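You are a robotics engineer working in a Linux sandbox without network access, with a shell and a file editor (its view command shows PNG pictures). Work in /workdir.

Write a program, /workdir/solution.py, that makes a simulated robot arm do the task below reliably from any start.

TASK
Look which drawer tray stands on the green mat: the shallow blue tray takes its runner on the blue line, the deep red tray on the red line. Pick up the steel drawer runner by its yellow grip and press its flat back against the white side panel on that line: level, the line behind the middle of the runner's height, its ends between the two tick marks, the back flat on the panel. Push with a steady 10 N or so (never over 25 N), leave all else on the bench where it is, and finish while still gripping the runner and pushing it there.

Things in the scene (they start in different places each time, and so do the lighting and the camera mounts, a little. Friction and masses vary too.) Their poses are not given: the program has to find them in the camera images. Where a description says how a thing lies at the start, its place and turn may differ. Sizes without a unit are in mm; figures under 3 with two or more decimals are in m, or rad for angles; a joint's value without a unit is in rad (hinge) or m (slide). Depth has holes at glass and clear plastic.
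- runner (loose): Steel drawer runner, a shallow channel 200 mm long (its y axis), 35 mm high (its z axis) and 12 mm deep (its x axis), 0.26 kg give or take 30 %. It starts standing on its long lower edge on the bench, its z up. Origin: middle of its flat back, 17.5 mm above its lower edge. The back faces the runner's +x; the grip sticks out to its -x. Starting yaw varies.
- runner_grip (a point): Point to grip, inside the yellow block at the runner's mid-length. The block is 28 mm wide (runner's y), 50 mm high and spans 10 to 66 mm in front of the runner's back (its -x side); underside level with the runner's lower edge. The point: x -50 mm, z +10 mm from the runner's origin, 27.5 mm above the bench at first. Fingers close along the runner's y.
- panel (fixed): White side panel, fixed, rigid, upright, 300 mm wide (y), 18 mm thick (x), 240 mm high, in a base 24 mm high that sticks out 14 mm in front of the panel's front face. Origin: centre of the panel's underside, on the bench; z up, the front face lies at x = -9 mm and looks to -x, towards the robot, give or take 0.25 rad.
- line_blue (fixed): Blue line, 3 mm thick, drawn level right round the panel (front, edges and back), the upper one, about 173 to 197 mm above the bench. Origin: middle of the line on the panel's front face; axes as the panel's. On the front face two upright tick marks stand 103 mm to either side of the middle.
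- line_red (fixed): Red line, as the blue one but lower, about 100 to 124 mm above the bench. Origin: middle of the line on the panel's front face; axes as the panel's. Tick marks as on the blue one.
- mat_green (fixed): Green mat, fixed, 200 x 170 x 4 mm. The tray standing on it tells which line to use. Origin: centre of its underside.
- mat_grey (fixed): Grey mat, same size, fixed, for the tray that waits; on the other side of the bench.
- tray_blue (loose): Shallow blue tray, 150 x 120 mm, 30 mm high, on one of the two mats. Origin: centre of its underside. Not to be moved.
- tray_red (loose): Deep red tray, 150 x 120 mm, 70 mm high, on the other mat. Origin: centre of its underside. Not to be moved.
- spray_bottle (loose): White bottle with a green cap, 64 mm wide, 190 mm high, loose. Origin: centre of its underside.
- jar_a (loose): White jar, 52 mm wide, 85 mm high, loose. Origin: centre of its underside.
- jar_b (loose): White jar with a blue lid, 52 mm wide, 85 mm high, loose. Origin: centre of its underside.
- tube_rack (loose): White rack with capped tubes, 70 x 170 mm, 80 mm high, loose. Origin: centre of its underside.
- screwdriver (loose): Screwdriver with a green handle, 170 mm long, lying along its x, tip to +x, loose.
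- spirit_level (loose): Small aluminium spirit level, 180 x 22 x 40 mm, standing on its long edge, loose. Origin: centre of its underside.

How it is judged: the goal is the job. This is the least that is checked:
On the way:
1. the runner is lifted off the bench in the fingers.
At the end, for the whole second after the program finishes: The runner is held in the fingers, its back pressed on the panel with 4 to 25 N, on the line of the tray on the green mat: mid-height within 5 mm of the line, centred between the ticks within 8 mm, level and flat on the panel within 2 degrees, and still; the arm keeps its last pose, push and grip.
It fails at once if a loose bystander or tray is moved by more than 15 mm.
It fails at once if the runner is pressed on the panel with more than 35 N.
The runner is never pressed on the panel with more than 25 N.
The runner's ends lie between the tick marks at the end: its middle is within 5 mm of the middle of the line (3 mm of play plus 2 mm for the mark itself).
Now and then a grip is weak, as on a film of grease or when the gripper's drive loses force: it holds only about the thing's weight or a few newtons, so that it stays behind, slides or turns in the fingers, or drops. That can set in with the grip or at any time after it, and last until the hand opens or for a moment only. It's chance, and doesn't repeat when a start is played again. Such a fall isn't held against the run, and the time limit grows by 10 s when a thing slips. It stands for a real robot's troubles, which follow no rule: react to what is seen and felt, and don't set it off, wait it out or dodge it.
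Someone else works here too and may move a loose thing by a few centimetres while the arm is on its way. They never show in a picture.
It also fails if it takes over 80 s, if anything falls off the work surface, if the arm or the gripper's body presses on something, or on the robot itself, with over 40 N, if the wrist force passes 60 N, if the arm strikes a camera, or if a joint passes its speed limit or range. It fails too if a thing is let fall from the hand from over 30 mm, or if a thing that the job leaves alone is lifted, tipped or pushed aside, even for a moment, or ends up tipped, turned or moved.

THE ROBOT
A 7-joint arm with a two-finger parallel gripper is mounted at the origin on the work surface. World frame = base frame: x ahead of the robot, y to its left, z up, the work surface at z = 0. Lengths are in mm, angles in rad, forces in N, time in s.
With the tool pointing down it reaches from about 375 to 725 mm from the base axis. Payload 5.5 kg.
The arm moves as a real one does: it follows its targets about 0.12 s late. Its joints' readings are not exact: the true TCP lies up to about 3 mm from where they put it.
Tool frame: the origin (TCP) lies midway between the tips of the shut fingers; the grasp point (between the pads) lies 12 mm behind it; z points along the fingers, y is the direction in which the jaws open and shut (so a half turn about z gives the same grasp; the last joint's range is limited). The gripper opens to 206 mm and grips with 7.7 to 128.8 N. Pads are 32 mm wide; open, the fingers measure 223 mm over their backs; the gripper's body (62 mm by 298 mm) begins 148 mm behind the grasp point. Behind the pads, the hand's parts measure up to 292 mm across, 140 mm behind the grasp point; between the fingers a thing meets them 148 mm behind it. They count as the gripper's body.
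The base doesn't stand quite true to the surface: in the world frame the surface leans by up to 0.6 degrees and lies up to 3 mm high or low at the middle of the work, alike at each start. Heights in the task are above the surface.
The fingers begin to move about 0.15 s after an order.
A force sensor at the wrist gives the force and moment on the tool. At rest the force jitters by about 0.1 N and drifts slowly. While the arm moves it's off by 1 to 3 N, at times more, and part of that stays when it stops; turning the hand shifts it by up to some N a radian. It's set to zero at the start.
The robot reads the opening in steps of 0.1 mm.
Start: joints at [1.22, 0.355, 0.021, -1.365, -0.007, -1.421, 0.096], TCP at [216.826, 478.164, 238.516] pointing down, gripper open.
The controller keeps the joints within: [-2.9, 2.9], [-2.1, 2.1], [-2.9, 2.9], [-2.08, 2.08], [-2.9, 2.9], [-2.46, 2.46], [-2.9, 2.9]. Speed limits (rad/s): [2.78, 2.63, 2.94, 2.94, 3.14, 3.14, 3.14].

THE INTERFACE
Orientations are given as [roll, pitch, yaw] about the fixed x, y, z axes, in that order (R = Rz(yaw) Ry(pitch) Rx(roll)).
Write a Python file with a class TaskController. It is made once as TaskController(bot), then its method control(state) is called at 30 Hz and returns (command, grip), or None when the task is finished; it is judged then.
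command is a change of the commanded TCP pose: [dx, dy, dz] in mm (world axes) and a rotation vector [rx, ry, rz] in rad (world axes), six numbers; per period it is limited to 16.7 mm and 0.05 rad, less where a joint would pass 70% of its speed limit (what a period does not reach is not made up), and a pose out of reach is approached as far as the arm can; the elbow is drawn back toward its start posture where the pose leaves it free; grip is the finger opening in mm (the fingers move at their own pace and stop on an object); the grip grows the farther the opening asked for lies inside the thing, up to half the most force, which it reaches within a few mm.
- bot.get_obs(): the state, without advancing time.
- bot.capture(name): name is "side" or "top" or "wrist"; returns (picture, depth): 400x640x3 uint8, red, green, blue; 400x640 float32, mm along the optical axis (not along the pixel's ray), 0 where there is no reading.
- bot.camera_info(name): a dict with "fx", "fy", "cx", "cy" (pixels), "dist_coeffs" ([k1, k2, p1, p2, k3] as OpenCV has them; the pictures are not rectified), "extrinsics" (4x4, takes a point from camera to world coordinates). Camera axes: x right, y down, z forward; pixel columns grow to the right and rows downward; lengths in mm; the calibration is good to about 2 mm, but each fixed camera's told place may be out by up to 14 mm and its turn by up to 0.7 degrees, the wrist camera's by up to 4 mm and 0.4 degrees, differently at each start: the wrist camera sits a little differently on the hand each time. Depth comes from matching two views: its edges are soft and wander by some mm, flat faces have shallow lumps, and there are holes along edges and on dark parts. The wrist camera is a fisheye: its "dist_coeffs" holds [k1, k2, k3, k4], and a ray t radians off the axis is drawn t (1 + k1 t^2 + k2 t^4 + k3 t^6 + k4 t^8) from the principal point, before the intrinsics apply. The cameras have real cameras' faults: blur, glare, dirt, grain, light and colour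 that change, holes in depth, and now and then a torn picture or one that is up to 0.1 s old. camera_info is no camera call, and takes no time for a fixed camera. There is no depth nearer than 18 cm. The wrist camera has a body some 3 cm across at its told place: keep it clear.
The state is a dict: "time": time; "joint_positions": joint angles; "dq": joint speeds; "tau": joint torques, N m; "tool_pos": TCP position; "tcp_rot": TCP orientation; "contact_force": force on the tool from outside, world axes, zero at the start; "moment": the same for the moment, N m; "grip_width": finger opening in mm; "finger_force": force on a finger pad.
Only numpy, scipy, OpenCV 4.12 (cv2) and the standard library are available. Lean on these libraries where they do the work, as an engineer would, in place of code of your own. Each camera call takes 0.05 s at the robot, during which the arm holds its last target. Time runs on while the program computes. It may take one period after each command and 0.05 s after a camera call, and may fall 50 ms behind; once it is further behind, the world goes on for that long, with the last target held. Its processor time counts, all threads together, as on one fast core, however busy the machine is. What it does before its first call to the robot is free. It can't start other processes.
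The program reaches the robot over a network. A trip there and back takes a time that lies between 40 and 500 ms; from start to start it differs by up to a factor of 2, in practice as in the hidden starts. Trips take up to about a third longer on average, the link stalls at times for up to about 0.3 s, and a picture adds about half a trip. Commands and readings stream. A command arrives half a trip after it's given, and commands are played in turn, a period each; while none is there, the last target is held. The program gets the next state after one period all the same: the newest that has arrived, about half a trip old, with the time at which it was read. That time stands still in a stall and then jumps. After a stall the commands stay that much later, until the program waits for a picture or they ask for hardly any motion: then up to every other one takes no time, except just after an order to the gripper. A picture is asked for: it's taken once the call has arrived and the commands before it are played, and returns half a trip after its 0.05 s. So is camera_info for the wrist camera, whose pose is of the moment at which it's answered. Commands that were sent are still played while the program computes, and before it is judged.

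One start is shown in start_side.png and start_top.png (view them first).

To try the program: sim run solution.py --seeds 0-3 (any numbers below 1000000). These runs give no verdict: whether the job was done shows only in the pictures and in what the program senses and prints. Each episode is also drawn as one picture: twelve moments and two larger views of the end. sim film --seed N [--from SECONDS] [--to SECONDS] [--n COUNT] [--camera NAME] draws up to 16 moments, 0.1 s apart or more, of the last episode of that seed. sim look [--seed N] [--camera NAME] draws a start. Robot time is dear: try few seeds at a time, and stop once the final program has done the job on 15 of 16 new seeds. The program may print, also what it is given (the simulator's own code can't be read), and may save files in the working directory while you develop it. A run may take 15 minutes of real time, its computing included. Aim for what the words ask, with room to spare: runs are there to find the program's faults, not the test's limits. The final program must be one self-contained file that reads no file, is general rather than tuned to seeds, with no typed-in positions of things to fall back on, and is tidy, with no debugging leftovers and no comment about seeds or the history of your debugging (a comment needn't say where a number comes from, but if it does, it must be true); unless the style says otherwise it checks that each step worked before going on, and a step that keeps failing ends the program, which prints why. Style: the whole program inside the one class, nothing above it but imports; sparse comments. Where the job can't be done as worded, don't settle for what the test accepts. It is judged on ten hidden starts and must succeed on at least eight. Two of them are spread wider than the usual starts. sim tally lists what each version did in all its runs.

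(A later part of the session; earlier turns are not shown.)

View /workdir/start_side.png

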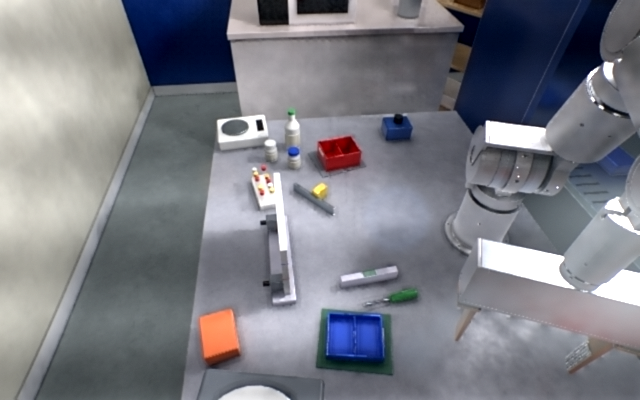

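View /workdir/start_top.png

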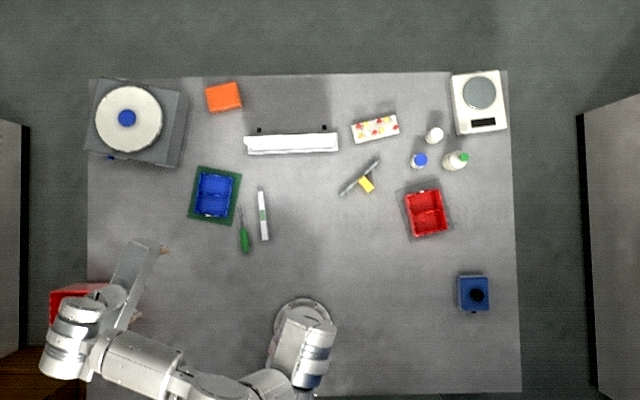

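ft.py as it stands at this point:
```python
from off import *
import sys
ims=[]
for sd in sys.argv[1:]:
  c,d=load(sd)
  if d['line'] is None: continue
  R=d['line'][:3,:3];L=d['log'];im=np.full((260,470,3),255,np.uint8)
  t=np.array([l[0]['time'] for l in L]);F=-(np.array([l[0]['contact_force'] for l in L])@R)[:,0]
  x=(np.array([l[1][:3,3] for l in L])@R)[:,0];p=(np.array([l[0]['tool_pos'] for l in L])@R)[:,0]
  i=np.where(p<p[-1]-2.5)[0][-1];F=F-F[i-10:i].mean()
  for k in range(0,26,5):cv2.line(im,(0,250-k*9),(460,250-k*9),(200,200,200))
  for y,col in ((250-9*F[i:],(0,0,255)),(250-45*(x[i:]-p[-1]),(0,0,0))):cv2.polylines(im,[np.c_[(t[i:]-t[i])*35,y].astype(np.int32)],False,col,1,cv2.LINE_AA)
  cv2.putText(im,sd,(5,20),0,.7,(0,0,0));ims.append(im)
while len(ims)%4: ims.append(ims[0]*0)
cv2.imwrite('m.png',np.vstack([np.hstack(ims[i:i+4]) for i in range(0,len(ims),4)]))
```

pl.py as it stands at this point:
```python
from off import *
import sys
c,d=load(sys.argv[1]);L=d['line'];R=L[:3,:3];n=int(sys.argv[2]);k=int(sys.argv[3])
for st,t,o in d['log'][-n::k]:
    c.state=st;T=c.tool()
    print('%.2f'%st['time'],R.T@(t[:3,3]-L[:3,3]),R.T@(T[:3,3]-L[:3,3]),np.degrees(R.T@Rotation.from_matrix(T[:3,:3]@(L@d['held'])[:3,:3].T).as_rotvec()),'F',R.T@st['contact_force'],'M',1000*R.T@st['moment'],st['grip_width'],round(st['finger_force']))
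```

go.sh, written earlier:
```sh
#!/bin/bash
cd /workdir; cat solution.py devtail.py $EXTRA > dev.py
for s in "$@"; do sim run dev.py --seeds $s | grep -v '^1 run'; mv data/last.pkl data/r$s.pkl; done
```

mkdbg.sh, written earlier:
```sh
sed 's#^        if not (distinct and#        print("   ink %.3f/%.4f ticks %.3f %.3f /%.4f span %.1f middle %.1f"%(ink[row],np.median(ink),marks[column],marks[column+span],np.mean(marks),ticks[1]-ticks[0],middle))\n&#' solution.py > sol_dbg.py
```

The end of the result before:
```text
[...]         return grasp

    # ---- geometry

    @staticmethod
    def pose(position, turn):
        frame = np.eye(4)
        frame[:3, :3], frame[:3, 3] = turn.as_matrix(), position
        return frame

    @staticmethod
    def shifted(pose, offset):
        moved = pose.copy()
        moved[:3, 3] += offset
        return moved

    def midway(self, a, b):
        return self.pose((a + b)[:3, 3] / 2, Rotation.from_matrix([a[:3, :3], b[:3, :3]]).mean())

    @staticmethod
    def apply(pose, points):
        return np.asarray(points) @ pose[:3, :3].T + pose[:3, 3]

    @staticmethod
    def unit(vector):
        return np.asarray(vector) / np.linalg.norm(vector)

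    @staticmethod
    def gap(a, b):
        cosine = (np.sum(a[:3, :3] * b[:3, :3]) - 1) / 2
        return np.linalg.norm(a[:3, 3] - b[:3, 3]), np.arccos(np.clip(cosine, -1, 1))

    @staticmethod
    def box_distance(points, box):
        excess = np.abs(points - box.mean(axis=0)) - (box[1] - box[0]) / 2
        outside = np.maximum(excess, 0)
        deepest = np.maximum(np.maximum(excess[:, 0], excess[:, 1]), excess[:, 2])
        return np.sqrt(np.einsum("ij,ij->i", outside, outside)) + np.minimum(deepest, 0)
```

```bash
cd /workdir; sim run solution.py --seeds 200-207
```

```text
seed 200: ran (45.22 s, 0.21 s of it while the program computed)
  peaks (forces smoothed over 0.04 s; joint_speed as a share of its limit): {'wrist_N': 9.07, 'joint_speed': 0.41}
  printed:
    [  4.6 s] the red tray stands on the green mat
    [ 13.3 s] runner lifted
    [ 43.6 s] runner pressed on the red line with 7.9 N, 0.7 mm from its middle
seed 201: ran (30.25 s, 0.22 s of it while the program computed)
  peaks (forces smoothed over 0.04 s; joint_speed as a share of its limit): {'wrist_N': 10.51, 'joint_speed': 0.24}
  printed:
    [  4.1 s] the blue tray stands on the green mat
    [ 11.4 s] runner lifted
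    [ 28.7 s] runner pressed on the blue line with 9.6 N, 0.1 mm from its middle
seed 202: ran (29.56 s, 0.2 s of it while the program computed)
  peaks (forces smoothed over 0.04 s; joint_speed as a share of its limit): {'wrist_N': 10.74, 'joint_speed': 0.25}
  printed:
    [  4.1 s] the blue tray stands on the green mat
    [ 11.0 s] runner lifted
    [ 28.0 s] runner pressed on the blue line with 10.5 N, 0.1 mm from its middle
seed 203: ran (35.34 s, 0.26 s of it while the program computed)
  peaks (forces smoothed over 0.04 s; joint_speed as a share of its limit): {'wrist_N': 15.21, 'joint_speed': 0.49}; upsets: ['runner was moved 23 mm at 6.1 s']
  printed:
    [  4.7 s] the blue tray stands on the green mat
    [  7.7 s] the runner or its surroundings have moved: planning again
    [ 13.9 s] runner lifted
    [ 33.8 s] runner pressed on the blue line with 10.1 N, 0.4 mm from its middle
seed 204: ran (30.02 s, 0.32 s of it while the program computed)
  peaks (forces smoothed over 0.04 s; joint_speed as a share of its limit): {'wrist_N': 8.67, 'joint_speed': 0.25}
  printed:
    [  4.6 s] the blue tray stands on the green mat
    [ 11.9 s] runner lifted
    [ 28.4 s] runner pressed on the blue line with 8.7 N, 0.5 mm from its middle
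seed 205: ran (37.08 s, 0.26 s of it while the program computed)
  peaks (forces smoothed over 0.04 s; joint_speed as a share of its limit): {'wrist_N': 11.98, 'joint_speed': 0.52}; upsets: ['runner was moved 21 mm at 6.0 s']
  printed:
    [  4.5 s] the blue tray stands on the green mat
    [  8.1 s] the runner or its surroundings have moved: planning again
    [ 14.0 s] runner lifted
    [ 35.5 s] runner pressed on the blue line with 9.6 N, 0.6 mm from its middle
seed 206: ran (32.26 s, 0.28 s of it while the program computed)
  peaks (forces smoothed over 0.04 s; joint_speed as a share of its limit): {'wrist_N': 10.77, 'joint_speed': 0.25}; upsets: ['runner was moved 22 mm at 6.1 s']
  printed:
    [  4.3 s] the red tray stands on the green mat
    [  7.6 s] the runner or its surroundings have moved: planning again
    [ 14.7 s] runner lifted
    [ 30.6 s] runner pressed on the red line with 10.2 N, 0.2 mm from its middle
seed 207: ran (46.62 s, 0.38 s of it while the program computed)
  peaks (forces smoothed over 0.04 s; joint_speed as a share of its limit): {'wrist_N': 19.31, 'joint_speed': 0.48}; upsets: ['runner was moved 16 mm at 5.2 s']
  printed:
    [  4.1 s] the blue tray stands on the green mat
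    [  7.0 s] the runner or its surroundings have moved: planning again
    [ 12.7 s] runner lifted
    [ 12.7 s] this hold does not suit the panel: gripping anew
    [ 30.3 s] runner lifted
    [ 45.1 s] runner pressed on the blue line with 9.1 N, 0.2 mm from its middle
seed 200 drawn, picture: /workdir/pics/film_41_200.png
seed 201 drawn, picture: /workdir/pics/film_41_201.png
seed 202 drawn, picture: /workdir/pics/film_41_202.png
seed 203 drawn, picture: /workdir/pics/film_41_203.png
seed 204 drawn, picture: /workdir/pics/film_41_204.png
seed 205 drawn, picture: /workdir/pics/film_41_205.png
seed 206 drawn, picture: /workdir/pics/film_41_206.png
seed 207 drawn, picture: /workdir/pics/film_41_207.png
8 run
```

View /workdir/pics/film_41_200.png

```bash
cd /workdir; ./go.sh 200 | grep -v drawn; python3 ft.py 200; python3 pl.py 200 600 12 | cut -c1-125
```

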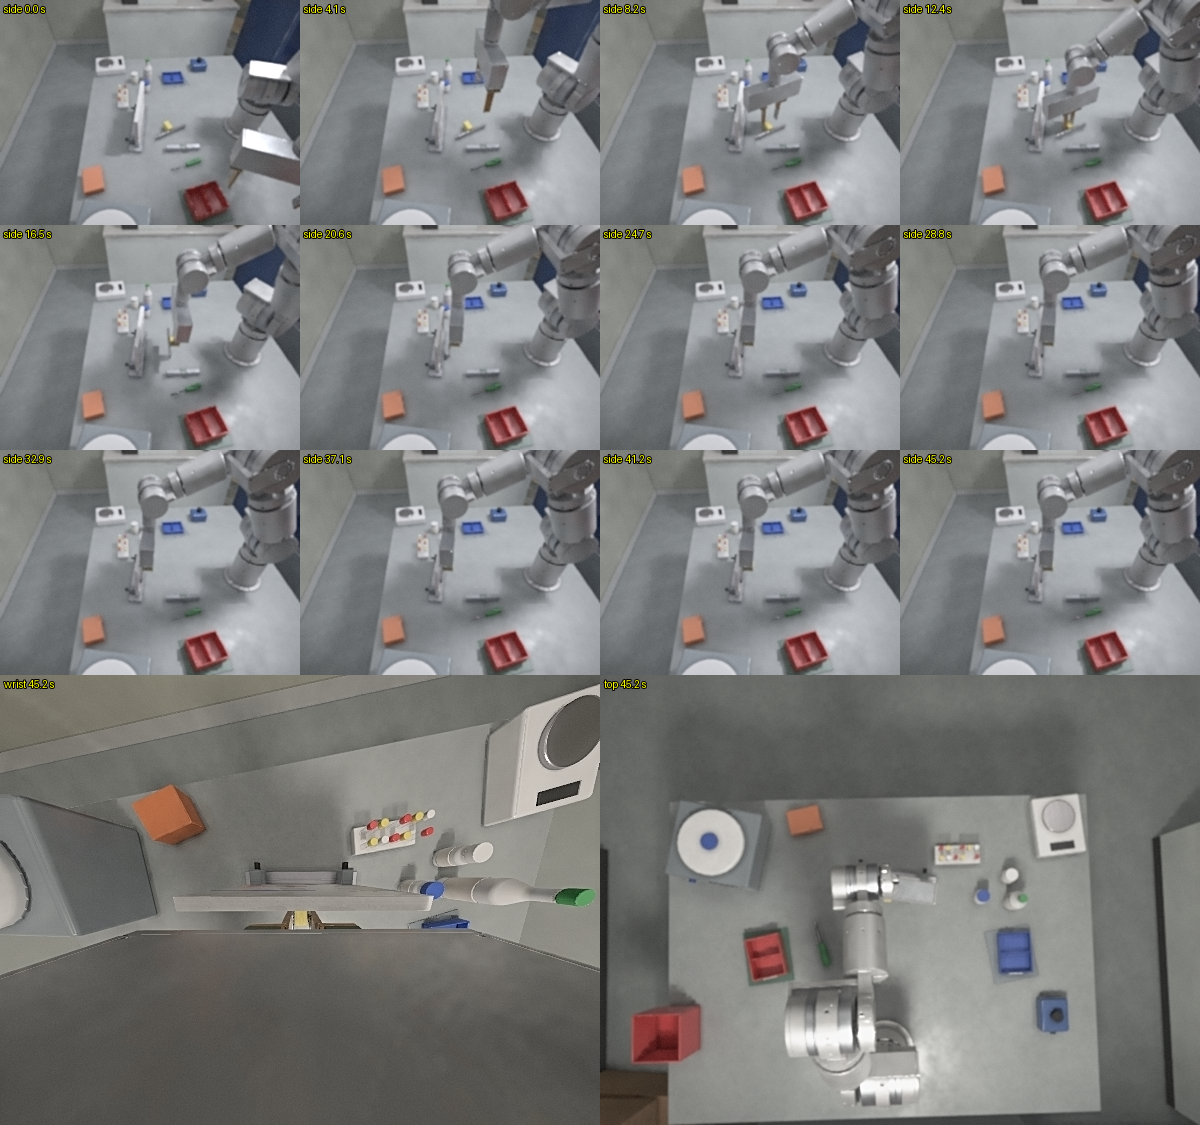

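```text
seed 200: ran (36.85 s, 0.23 s of it while the program computed)
  peaks (forces smoothed over 0.04 s; joint_speed as a share of its limit): {'wrist_N': 12.57, 'joint_speed': 0.41}
  printed:
    [  4.6 s]   v1 runner [439.4  17.4  21.2] [ -0.2  -0.1 112.4] sc 0.83
    [  4.6 s] the red tray stands on the green mat
    [  9.1 s]   v2 runner [441.5  17.9  19.7] [ -0.    0.  112.5] sc 1.00
    [ 13.3 s]   v3 grasp [-37.7   0.   -1.3] [-0.   -0.21  0.47] sc 1.00 ff 64
    [ 13.3 s] runner lifted
    [ 18.0 s]   v4 grasp [-37.6   0.   -1.4] [ 0.05 -0.42  0.32] sc 1.00 ff 64
    [ 18.0 s]   v4 line [607.2 -35.4 110.3] [ 0.25  0.03 -9.2 ]
    [ 18.5 s]   v5 grasp [-37.6   0.   -1.3] [ 0.02 -0.33  0.31] sc 1.00 ff 64
    [ 18.5 s]   v5 line [607.2 -35.8 110.3] [ 0.23  0.02 -9.12]
    [ 21.6 s]   v6 grasp [-37.6   0.   -1.3] [ 0.02 -0.37  0.13] sc 1.00 ff 64
    [ 32.3 s]   seat [0.1 0.3 0.5]
    [ 35.1 s]   seat [0.1 0.3 0.4]
    [ 35.2 s] runner pressed on the red line with 11.8 N, 0.5 mm from its middle
11.76 [-152.14   -6.19  -87.15] [-151.99   -5.83  -92.4 ] [ -0.41   0.39 121.46] F [-0.18  0.1  -2.9 ] M [-61.6  -36.75   9.6
12.15 [-152.14   -6.13  -70.87] [-150.89   -5.74  -91.75] [ -0.51   0.33 121.46] F [ 0.88  0.17 -3.29] M [ -45.   -168.29   -
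12.53 [-152.14   -6.13  -70.66] [-151.24   -4.5   -73.36] [ -0.39   0.2  121.41] F [ 0.16  0.21 -2.  ] M [-72.02 -57.82  11.4
13.47 [-152.14   -6.12  -69.98] [-151.8    -5.62  -69.73] [ -0.45   0.34 121.43] F [-0.06 -0.14 -2.98] M [-63.57 -35.19   1.1
13.85 [-152.17   -5.96  -30.4 ] [-151.86   -5.63  -69.72] [ -0.44   0.34 121.43] F [-0.03 -0.24 -3.12] M [-68.06 -54.18  -3.1
14.32 [-154.62   -5.49   -4.79] [-154.16   -6.23  -44.56] [ -0.09   0.71 121.51] F [-0.53 -0.95 -3.45] M [-73.19 -28.4   -4.1
14.67 [-162.77   -4.29   -2.77] [-151.18   -5.67   -5.4 ] [ -0.61   0.33 118.31] F [ 0.22 -0.36 -1.55] M [-36.88 -39.76  -4.7
15.07 [-171.55   -2.99   -0.61] [-158.29   -6.62   -0.38] [-0.79  0.31 96.03] F [-0.07 -0.09 -2.78] M [-69.08  15.67   0.35] 
15.51 [-180.32   -1.69    1.55] [-166.29   -5.12    1.79] [-0.7   0.15 69.65] F [ 0.04  0.14 -3.84] M [-55.73  35.17  22.78] 
15.92 [-187.55   -0.62    3.33] [-175.06   -3.82    3.82] [-0.51  0.01 40.83] F [-0.08 -0.15 -3.56] M [-22.26 105.6   -8.37] 
16.30 [-188.73   -0.45    3.62] [-182.79   -2.45    6.03] [-0.32 -0.12 13.71] F [-0.04  0.19 -3.11] M [-17.22 129.16  -0.61] 
16.69 [-188.73   -0.45    3.62] [-185.26   -1.22    6.78] [-0.24 -0.18  0.51] F [ 0.32 -0.7  -2.27] M [-94.89  55.98 -18.15] 
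17.12 [-188.73   -0.45    3.62] [-189.72   -0.25    4.27] [-0.09  0.3  -0.05] F [ 0.22  0.14 -2.87] M [-12.61  87.91   9.96] 
18.63 [-188.45   -0.45    3.6 ] [-188.65    0.02    4.04] [-0.06  0.17 -0.04] F [ 0.15 -0.08 -3.11] M [ 9.15 98.86  6.3 ] 27.
19.04 [-147.66   -0.28    1.76] [-188.65    0.02    4.04] [-0.06  0.17 -0.04] F [ 0.08 -0.03 -3.04] M [ 5.09 99.42 11.44] 27.
19.48 [-81.81  -0.02  -1.23] [-180.25    0.43    4.05] [ 0.07 -0.05 -0.09] F [-1.63 -0.09 -2.61] M [  1.46 337.22 -12.11] 27.
19.90 [-77.64   0.    -1.42] [-98.81   0.13   1.47] [ 0.07 -0.48 -0.13] F [ 1.64 -0.38 -2.7 ] M [-11.69 -38.44  -7.89] 27.782
20.30 [-77.64   0.    -1.42] [-76.9    0.33  -1.14] [-0.   -0.09  0.1 ] F [-0.06 -0.32 -3.41] M [ -1.75 127.36 -10.47] 27.782
20.68 [-77.64   0.    -1.42] [-77.85   0.53  -1.61] [-0.02  0.06  0.11] F [ 0.28  0.12 -2.93] M [ -1.88 123.22   8.35] 27.782
21.75 [-76.41   0.    -1.42] [-77.77   0.41  -1.01] [0.01 0.01 0.08] F [ 0.1   0.31 -2.91] M [  5.82 109.07   3.1 ] 27.782999
22.16 [-55.17  -0.    -1.39] [-76.96   0.39  -1.15] [-0.02 -0.01  0.09] F [ 0.15  0.46 -2.95] M [ 13.53 108.43  -0.43] 27.782
22.55 [-41.67  -0.    -1.37] [-58.21   0.63   0.76] [ 0.06 -0.34  0.04] F [-0.03 -0.04 -3.2 ] M [12.84 96.82 -8.28] 27.782999
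22.95 [-41.62  -0.    -1.37] [-42.19   0.1   -1.19] [-0.01 -0.06 -0.03] F [-0.17 -0.03 -3.16] M [-14.98  95.01 -12.59] 27.782
23.34 [-41.62  -0.    -1.37] [-40.91   0.63  -1.61] [-0.01 -0.02  0.02] F [-0.17  0.3  -3.05] M [ -5.16 115.6   -6.86] 27.782
23.76 [-41.62  -0.    -1.37] [-41.92   0.29  -1.4 ] [-0.02  0.03 -0.  ] F [-0.03 -0.05 -2.8 ] M [  3.77 115.78   8.09] 27.782
24.15 [-41.62  -0.    -1.37] [-42.2    0.27  -0.99] [-0.01  0.03 -0.  ] F [ 0.11  0.16 -2.83] M [  1.99 113.95   0.29] 27.782
24.56 [-41.62  -0.    -1.37] [-42.44   0.22  -0.96] [-0.02  0.06 -0.  ] F [-0.51  0.07 -2.91] M [  7.84 159.49  -4.33] 27.782
24.96 [-41.62  -0.    -1.37] [-41.6    0.36  -0.96] [-0.   -0.04 -0.  ] F [ 0.03 -0.02 -3.13] M [ -2.21 107.53  -4.57] 27.782
25.35 [-41.62  -0.    -1.37] [-41.51   0.38  -0.96] [-0.   -0.06 -0.  ] F [ 0.05 -0.09 -3.04] M [ -2.69 130.83  12.59] 27.782
25.76 [-41.62  -0.    -1.37] [-41.51   0.41  -0.96] [ 0.   -0.06  0.  ] F [ 0.07  0.03 -3.23] M [  5.71 114.95   9.13] 27.782
26.13 [-41.62  -0.    -1.37] [-41.51   0.41  -0.97] [ 0.   -0.06  0.  ] F [ 0.03  0.06 -3.26] M [ -1.75 117.05  12.31] 27.782
26.55 [-41.62  -0.    -1.37] [-41.49   0.38  -0.96] [ 0.   -0.06 -0.  ] F [ 0.09  0.15 -3.  ] M [ -6.84 116.7    6.75] 27.782
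26.95 [-41.62  -0.    -1.37] [-41.49   0.38  -0.96] [ 0.   -0.06 -0.  ] F [ 0.12 -0.03 -3.02] M [ 10.41 103.56   8.6 ] 27.782
27.35 [-41.62  -0.    -1.37] [-41.49   0.39  -0.96] [ 0.   -0.06 -0.  ] F [ 0.29  0.07 -3.05] M [  6.21 105.27   0.81] 27.782
27.75 [-41.62  -0.    -1.37] [-41.5    0.41  -0.96] [ 0.   -0.06 -0.  ] F [ 0.13 -0.04 -3.09] M [ 14.97 116.32   9.64] 27.782
28.13 [-41.62  -0.    -1.37] [-41.49   0.4   -0.96] [ 0.   -0.06 -0.  ] F [ 0.09  0.24 -3.  ] M [ -5.48 103.26   4.52] 27.782
28.55 [-41.62  -0.    -1.37] [-41.5    0.38  -0.96] [ 0.   -0.06 -0.  ] F [-0.03 -0.01 -2.95] M [ -2.53 115.64  11.33] 27.782
28.95 [-40.82   0.    -1.37] [-41.5    0.38  -0.96] [ 0.   -0.06 -0.  ] F [-0.14 -0.06 -2.99] M [  3.41 110.87  -2.58] 27.782
29.32 [-39.94   0.    -1.37] [-41.32   0.31  -1.01] [ 0.   -0.06 -0.  ] F [ 0.1  -0.07 -3.  ] M [ -6.47 116.48   2.75] 27.782
29.69 [-39.06   0.    -1.37] [-40.56   0.3   -0.75] [ 0.01 -0.11 -0.  ] F [-0.49  0.28 -2.97] M [  6.53 133.93  -4.03] 27.782
30.12 [-38.18   0.    -1.37] [-37.99   0.61  -0.1 ] [ 0.04 -0.26 -0.  ] F [ 0.13  0.1  -3.01] M [  3.03 127.31   0.39] 27.782
30.56 [-37.3    0.    -1.37] [-38.11   0.41  -0.92] [ 0.   -0.08 -0.  ] F [-0.15 -0.03 -3.42] M [ 18.87 108.88  11.98] 27.782
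30.88 [-36.42   0.    -1.37] [-37.52   0.39  -0.95] [ 0.   -0.06 -0.  ] F [-0.17  0.43 -3.2 ] M [  4.52 113.3  -11.48] 27.782
31.35 [-36.24   0.    -1.37] [-37.24   0.37  -1.11] [-0.   -0.01  0.  ] F [-2.64  0.4  -2.91] M [ 59.3  888.11 135.71] 27.782
32.33 [-36.24   0.    -1.37] [-37.18   0.32  -1.38] [-0.01  0.12 -0.01] F [-8.45  0.46 -1.81] M [  73.36 2661.01  184.12] 27.
32.74 [-36.16   0.    -1.37] [-37.17   0.32  -1.37] [-0.01  0.11 -0.01] F [-8.79  0.68 -1.67] M [  63.38 2652.72  195.82] 27.
33.11 [-36.14   0.    -1.37] [-37.16   0.33  -1.4 ] [-0.03  0.12  0.  ] F [-11.61   0.69  -0.88] M [ 138.12 3460.64  137.61] 
33.48 [-36.14   0.    -1.37] [-37.17   0.33  -1.43] [-0.02  0.13  0.  ] F [-11.37   0.19  -0.79] M [ -17.17 3379.26  163.22] 
33.93 [-36.14   0.    -1.37] [-37.18   0.35  -1.45] [-0.01  0.13 -0.01] F [-10.4   -0.52  -1.64] M [-279.22 3125.81  215.02] 
34.35 [-36.14   0.    -1.37] [-37.17   0.34  -1.47] [-0.02  0.14  0.  ] F [-11.25   0.12  -1.77] M [ -75.03 3378.51  160.97]
```

```bash
cd /workdir; sim run solution.py --seeds 208-215
```

```text
seed 208: ran (29.86 s, 0.26 s of it while the program computed)
  peaks (forces smoothed over 0.04 s; joint_speed as a share of its limit): {'wrist_N': 12.61, 'joint_speed': 0.52}
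  printed:
    [  3.9 s] the blue tray stands on the green mat
    [ 10.2 s] runner lifted
    [ 28.2 s] runner pressed on the blue line with 10.7 N, 0.5 mm from its middle
seed 209: ran (32.1 s, 0.33 s of it while the program computed)
  peaks (forces smoothed over 0.04 s; joint_speed as a share of its limit): {'wrist_N': 8.89, 'joint_speed': 0.25}
  printed:
    [  4.3 s] the red tray stands on the green mat
    [ 12.6 s] runner lifted
    [ 30.6 s] runner pressed on the red line with 8.8 N, 0.3 mm from its middle
seed 210: ran (31.56 s, 0.23 s of it while the program computed)
  peaks (forces smoothed over 0.04 s; joint_speed as a share of its limit): {'wrist_N': 13.69, 'joint_speed': 0.46}; upsets: ['runner was moved 23 mm at 5.5 s']
  printed:
    [  4.3 s] the red tray stands on the green mat
    [  7.1 s] the runner or its surroundings have moved: planning again
    [ 12.6 s] runner lifted
    [ 30.0 s] runner pressed on the red line with 12.1 N, 0.4 mm from its middle
seed 211: ran (45.38 s, 0.3 s of it while the program computed)
  peaks (forces smoothed over 0.04 s; joint_speed as a share of its limit): {'wrist_N': 10.87, 'joint_speed': 0.38}; upsets: ['runner was moved 22 mm at 5.4 s']
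  printed:
    [  4.3 s] the blue tray stands on the green mat
    [  6.8 s] the runner or its surroundings have moved: planning again
    [ 12.5 s] runner lifted
    [ 12.5 s] this hold does not suit the panel: gripping anew
    [ 27.5 s] runner lifted
    [ 43.9 s] runner pressed on the blue line with 10.1 N, 0.3 mm from its middle
seed 212: ran (45.33 s, 0.53 s of it while the program computed)
  peaks (forces smoothed over 0.04 s; joint_speed as a share of its limit): {'wrist_N': 10.41, 'joint_speed': 0.38}
  printed:
    [  4.3 s] the blue tray stands on the green mat
    [ 11.2 s] runner lifted
    [ 11.2 s] this hold does not suit the panel: gripping anew
    [ 27.8 s] runner lifted
    [ 43.8 s] runner pressed on the blue line with 10.2 N, 0.3 mm from its middle
seed 213: ran (47.92 s, 0.39 s of it while the program computed)
  peaks (forces smoothed over 0.04 s; joint_speed as a share of its limit): {'wrist_N': 8.84, 'joint_speed': 0.38}
  printed:
    [  4.1 s] the blue tray stands on the green mat
    [ 10.7 s] runner lifted
    [ 10.7 s] this hold does not suit the panel: gripping anew
    [ 27.4 s] runner lifted
    [ 46.4 s] runner pressed on the blue line with 8.7 N, 0.8 mm from its middle
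seed 214: ran (35.2 s, 0.22 s of it while the program computed)
  peaks (forces smoothed over 0.04 s; joint_speed as a share of its limit): {'wrist_N': 9.61, 'joint_speed': 0.25}; upsets: ['runner was moved 24 mm at 5.8 s']
  printed:
    [  4.6 s] the blue tray stands on the green mat
    [  7.8 s] the runner or its surroundings have moved: planning again
    [ 14.0 s] runner lifted
    [ 33.6 s] runner pressed on the blue line with 8.3 N, 0.2 mm from its middle
seed 215: ran (33.13 s, 0.19 s of it while the program computed)
  peaks (forces smoothed over 0.04 s; joint_speed as a share of its limit): {'wrist_N': 10.88, 'joint_speed': 0.43}; upsets: ['runner was moved 25 mm at 5.5 s']
  printed:
    [  4.5 s] the blue tray stands on the green mat
    [  7.2 s] the runner or its surroundings have moved: planning again
    [ 13.5 s] runner lifted
    [ 31.5 s] runner pressed on the blue line with 11.0 N, 0.3 mm from its middle
seed 208 drawn, picture: /workdir/pics/film_50_208.png
seed 209 drawn, picture: /workdir/pics/film_50_209.png
seed 210 drawn, picture: /workdir/pics/film_50_210.png
seed 211 drawn, picture: /workdir/pics/film_50_211.png
seed 212 drawn, picture: /workdir/pics/film_50_212.png
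seed 213 drawn, picture: /workdir/pics/film_50_213.png
seed 214 drawn, picture: /workdir/pics/film_50_214.png
seed 215 drawn, picture: /workdir/pics/film_50_215.png
8 run
```

```bash
cd /workdir; python3 - <<'E'
import cv2,numpy as np
o=[]
for s in range(200,216):
    im=cv2.imread(f'pics/film_{41 if s<208 else 50}_{s}.png')
    a=cv2.resize(im[850:945,160:440],(476,162),interpolation=cv2.INTER_CUBIC)
    b=np.hstack([cv2.resize(im[50:225,70:270],(238,208)),cv2.resize(im[500:675,970:1170],(238,208))])
    t=np.vstack([a,b]);cv2.putText(t,str(s),(5,20),0,.7,(0,0,255),2);o.append(t)
cv2.imwrite('m.png',np.vstack([np.hstack(o[i:i+4]) for i in range(0,16,4)]))
E
sim film --seed 215 --from 20 --to 33 --n 4 --camera wrist; sim tally | tail -8
```

View /workdir/m.png

```text
picture: /workdir/pics/part_0_215.png
version 11, dev.py: 1 runs, on seeds 19; peak wrist force 5 N, highest fall 1 mm, largest shift of a thing to be left alone 0 mm
version 12, dev.py: 1 runs, on seeds 19; peak wrist force 10 N, highest fall 1 mm, largest shift of a thing to be left alone 0 mm
version 13, dev.py: 4 runs, on seeds 9,18,26,35; peak wrist force 20 N, highest fall 0 mm, largest shift of a thing to be left alone 0 mm
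version 14, dev.py: 3 runs, on seeds 9,18,35; peak wrist force 18 N, highest fall 1 mm, largest shift of a thing to be left alone 0 mm
version 15, dev.py: 5 runs, on seeds 100-104; peak wrist force 20 N, highest fall 0 mm, largest shift of a thing to be left alone 0 mm
version 16, dev.py: 3 runs, on seeds 9,12,104; peak wrist force 12 N, highest fall 0 mm, largest shift of a thing to be left alone 0 mm
version 17, solution.py as it stands: 16 runs, on seeds 200-215; peak wrist force 19 N, highest fall 2 mm, largest shift of a thing to be left alone 0 mm
version 18, dev.py: 1 runs, on seeds 200; peak wrist force 13 N, highest fall 0 mm, largest shift of a thing to be left alone 0 mm
```

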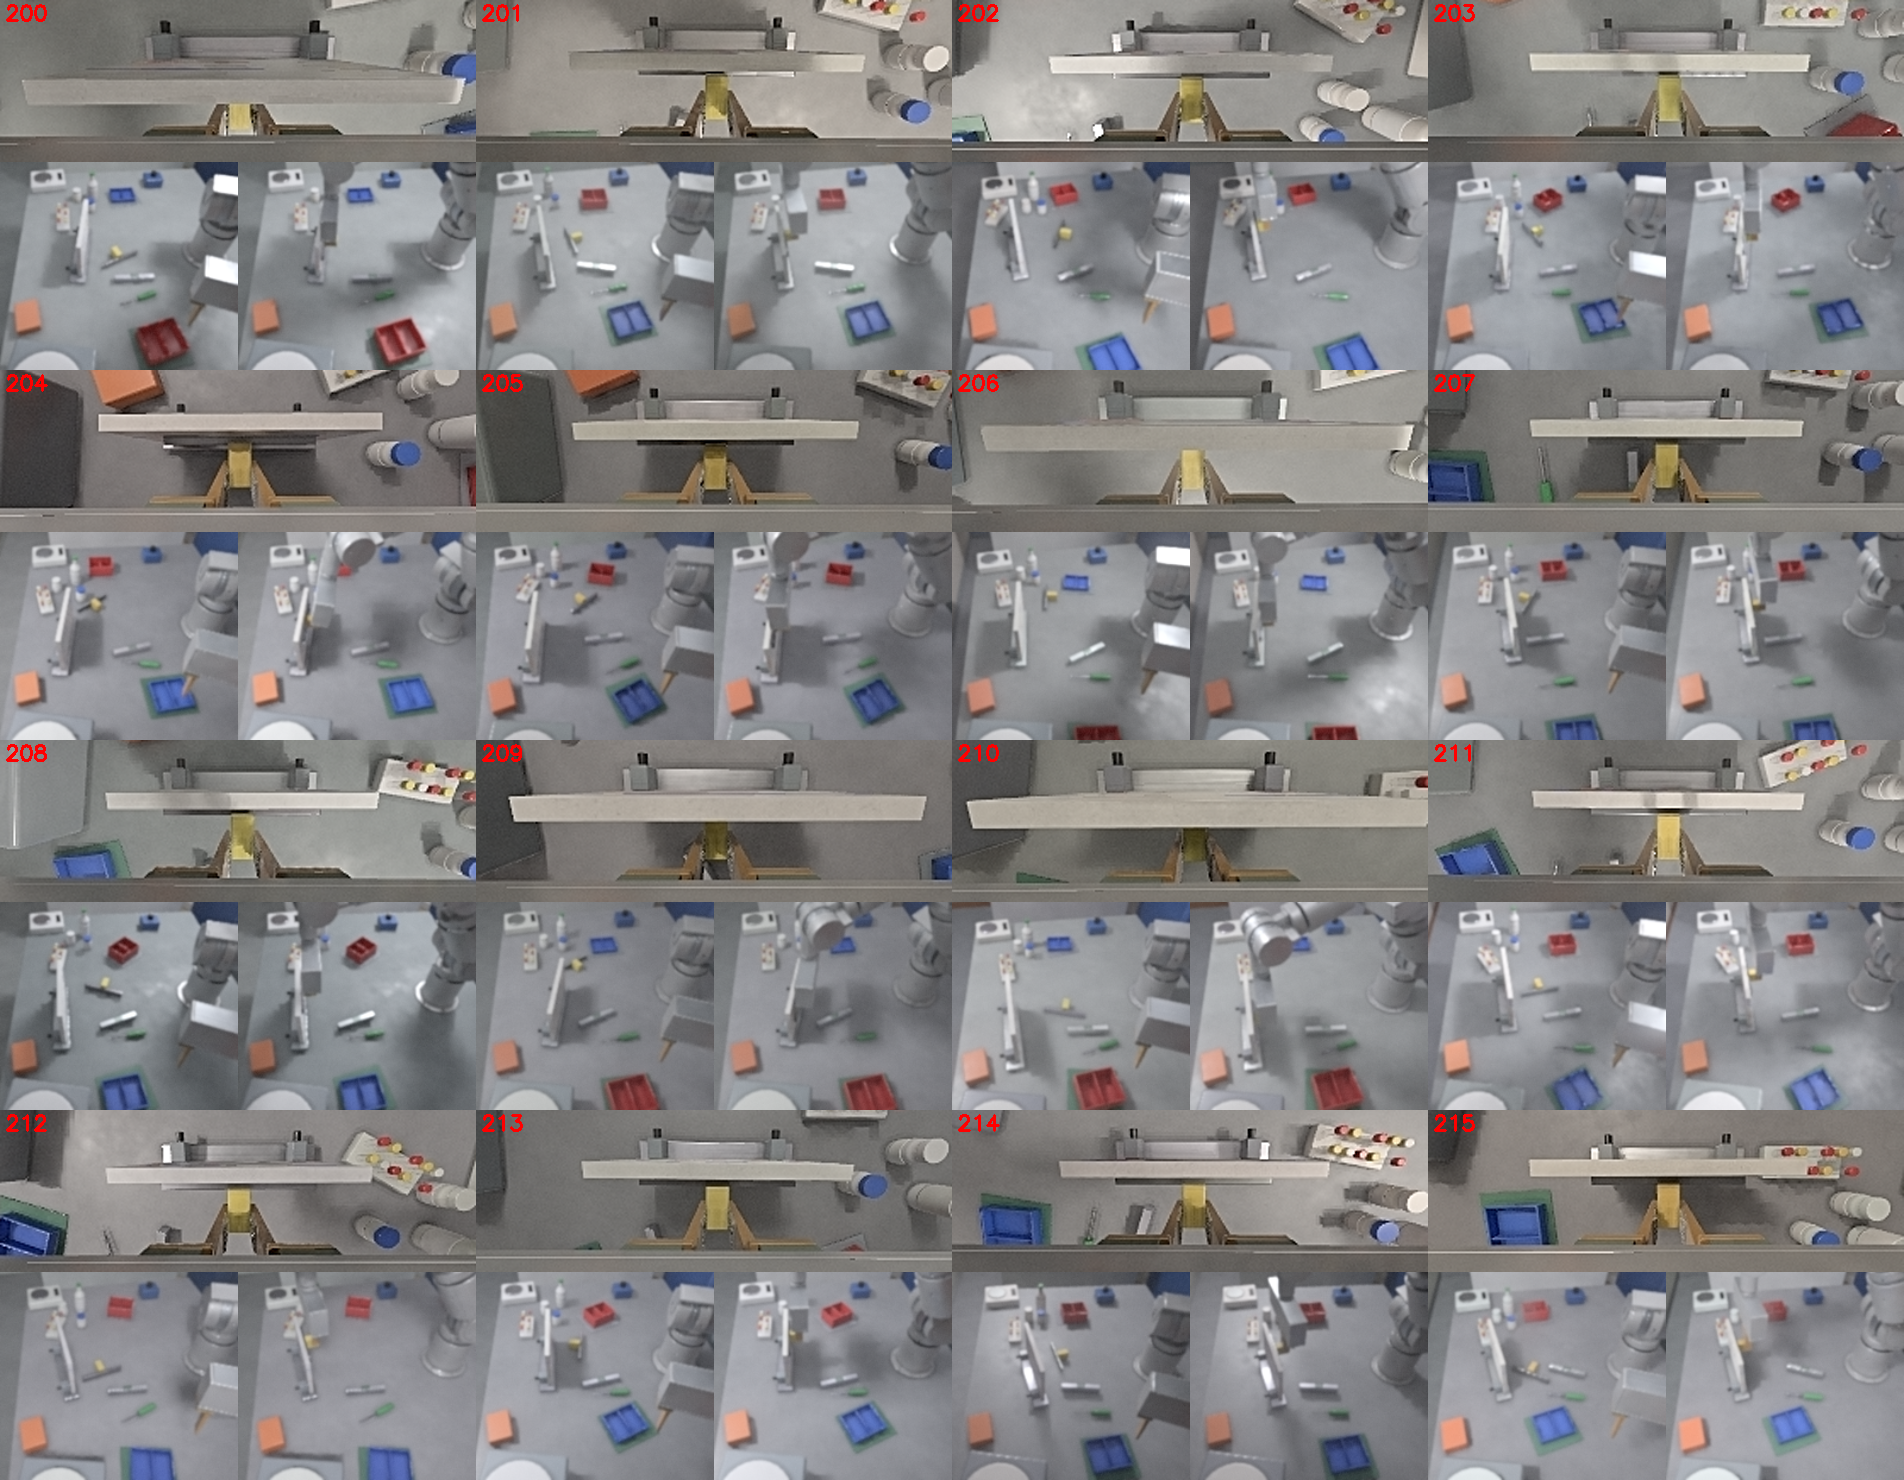

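```bash
cd /workdir; sim tally; grep -n 'print\|open(\|seed' solution.py; mkdir -p dev && mv data dev.py devtail.py ed.py fd.py ft.py go.sh kin.py lib.py m*.png v*.png mkdbg.sh off.py pan.py pl.py probe.py sol_dbg.py sv.py t[0-9].py x[0-9].py dev/; rm -rf __pycache__; ls
```

```text
versions 1-6: 9 runs
version 7, dev.py: 3 runs, on seeds 25,27,36; peak wrist force 29 N, highest fall 0 mm, largest shift of a thing to be left alone 0 mm
version 8, dev.py: 2 runs, on seeds 4-5; peak wrist force 18 N, highest fall 132 mm, largest shift of a thing to be left alone 0 mm
version 9, dev.py: 1 runs, on seeds 5; peak wrist force 16 N, highest fall 140 mm, largest shift of a thing to be left alone 0 mm
version 10, dev.py: 1 runs, on seeds 8; peak wrist force 5 N, highest fall 1 mm, largest shift of a thing to be left alone 0 mm
version 11, dev.py: 1 runs, on seeds 19; peak wrist force 5 N, highest fall 1 mm, largest shift of a thing to be left alone 0 mm
version 12, dev.py: 1 runs, on seeds 19; peak wrist force 10 N, highest fall 1 mm, largest shift of a thing to be left alone 0 mm
version 13, dev.py: 4 runs, on seeds 9,18,26,35; peak wrist force 20 N, highest fall 0 mm, largest shift of a thing to be left alone 0 mm
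version 14, dev.py: 3 runs, on seeds 9,18,35; peak wrist force 18 N, highest fall 1 mm, largest shift of a thing to be left alone 0 mm
version 15, dev.py: 5 runs, on seeds 100-104; peak wrist force 20 N, highest fall 0 mm, largest shift of a thing to be left alone 0 mm
version 16, dev.py: 3 runs, on seeds 9,12,104; peak wrist force 12 N, highest fall 0 mm, largest shift of a thing to be left alone 0 mm
version 17, solution.py as it stands: 16 runs, on seeds 200-215; peak wrist force 19 N, highest fall 2 mm, largest shift of a thing to be left alone 0 mm
version 18, dev.py: 1 runs, on seeds 200; peak wrist force 13 N, highest fall 0 mm, largest shift of a thing to be left alone 0 mm
70:        print(f"[{self.state['time']:5.1f} s] {text}")
dev
pics
solution.py
start_side.png
start_top.png
```

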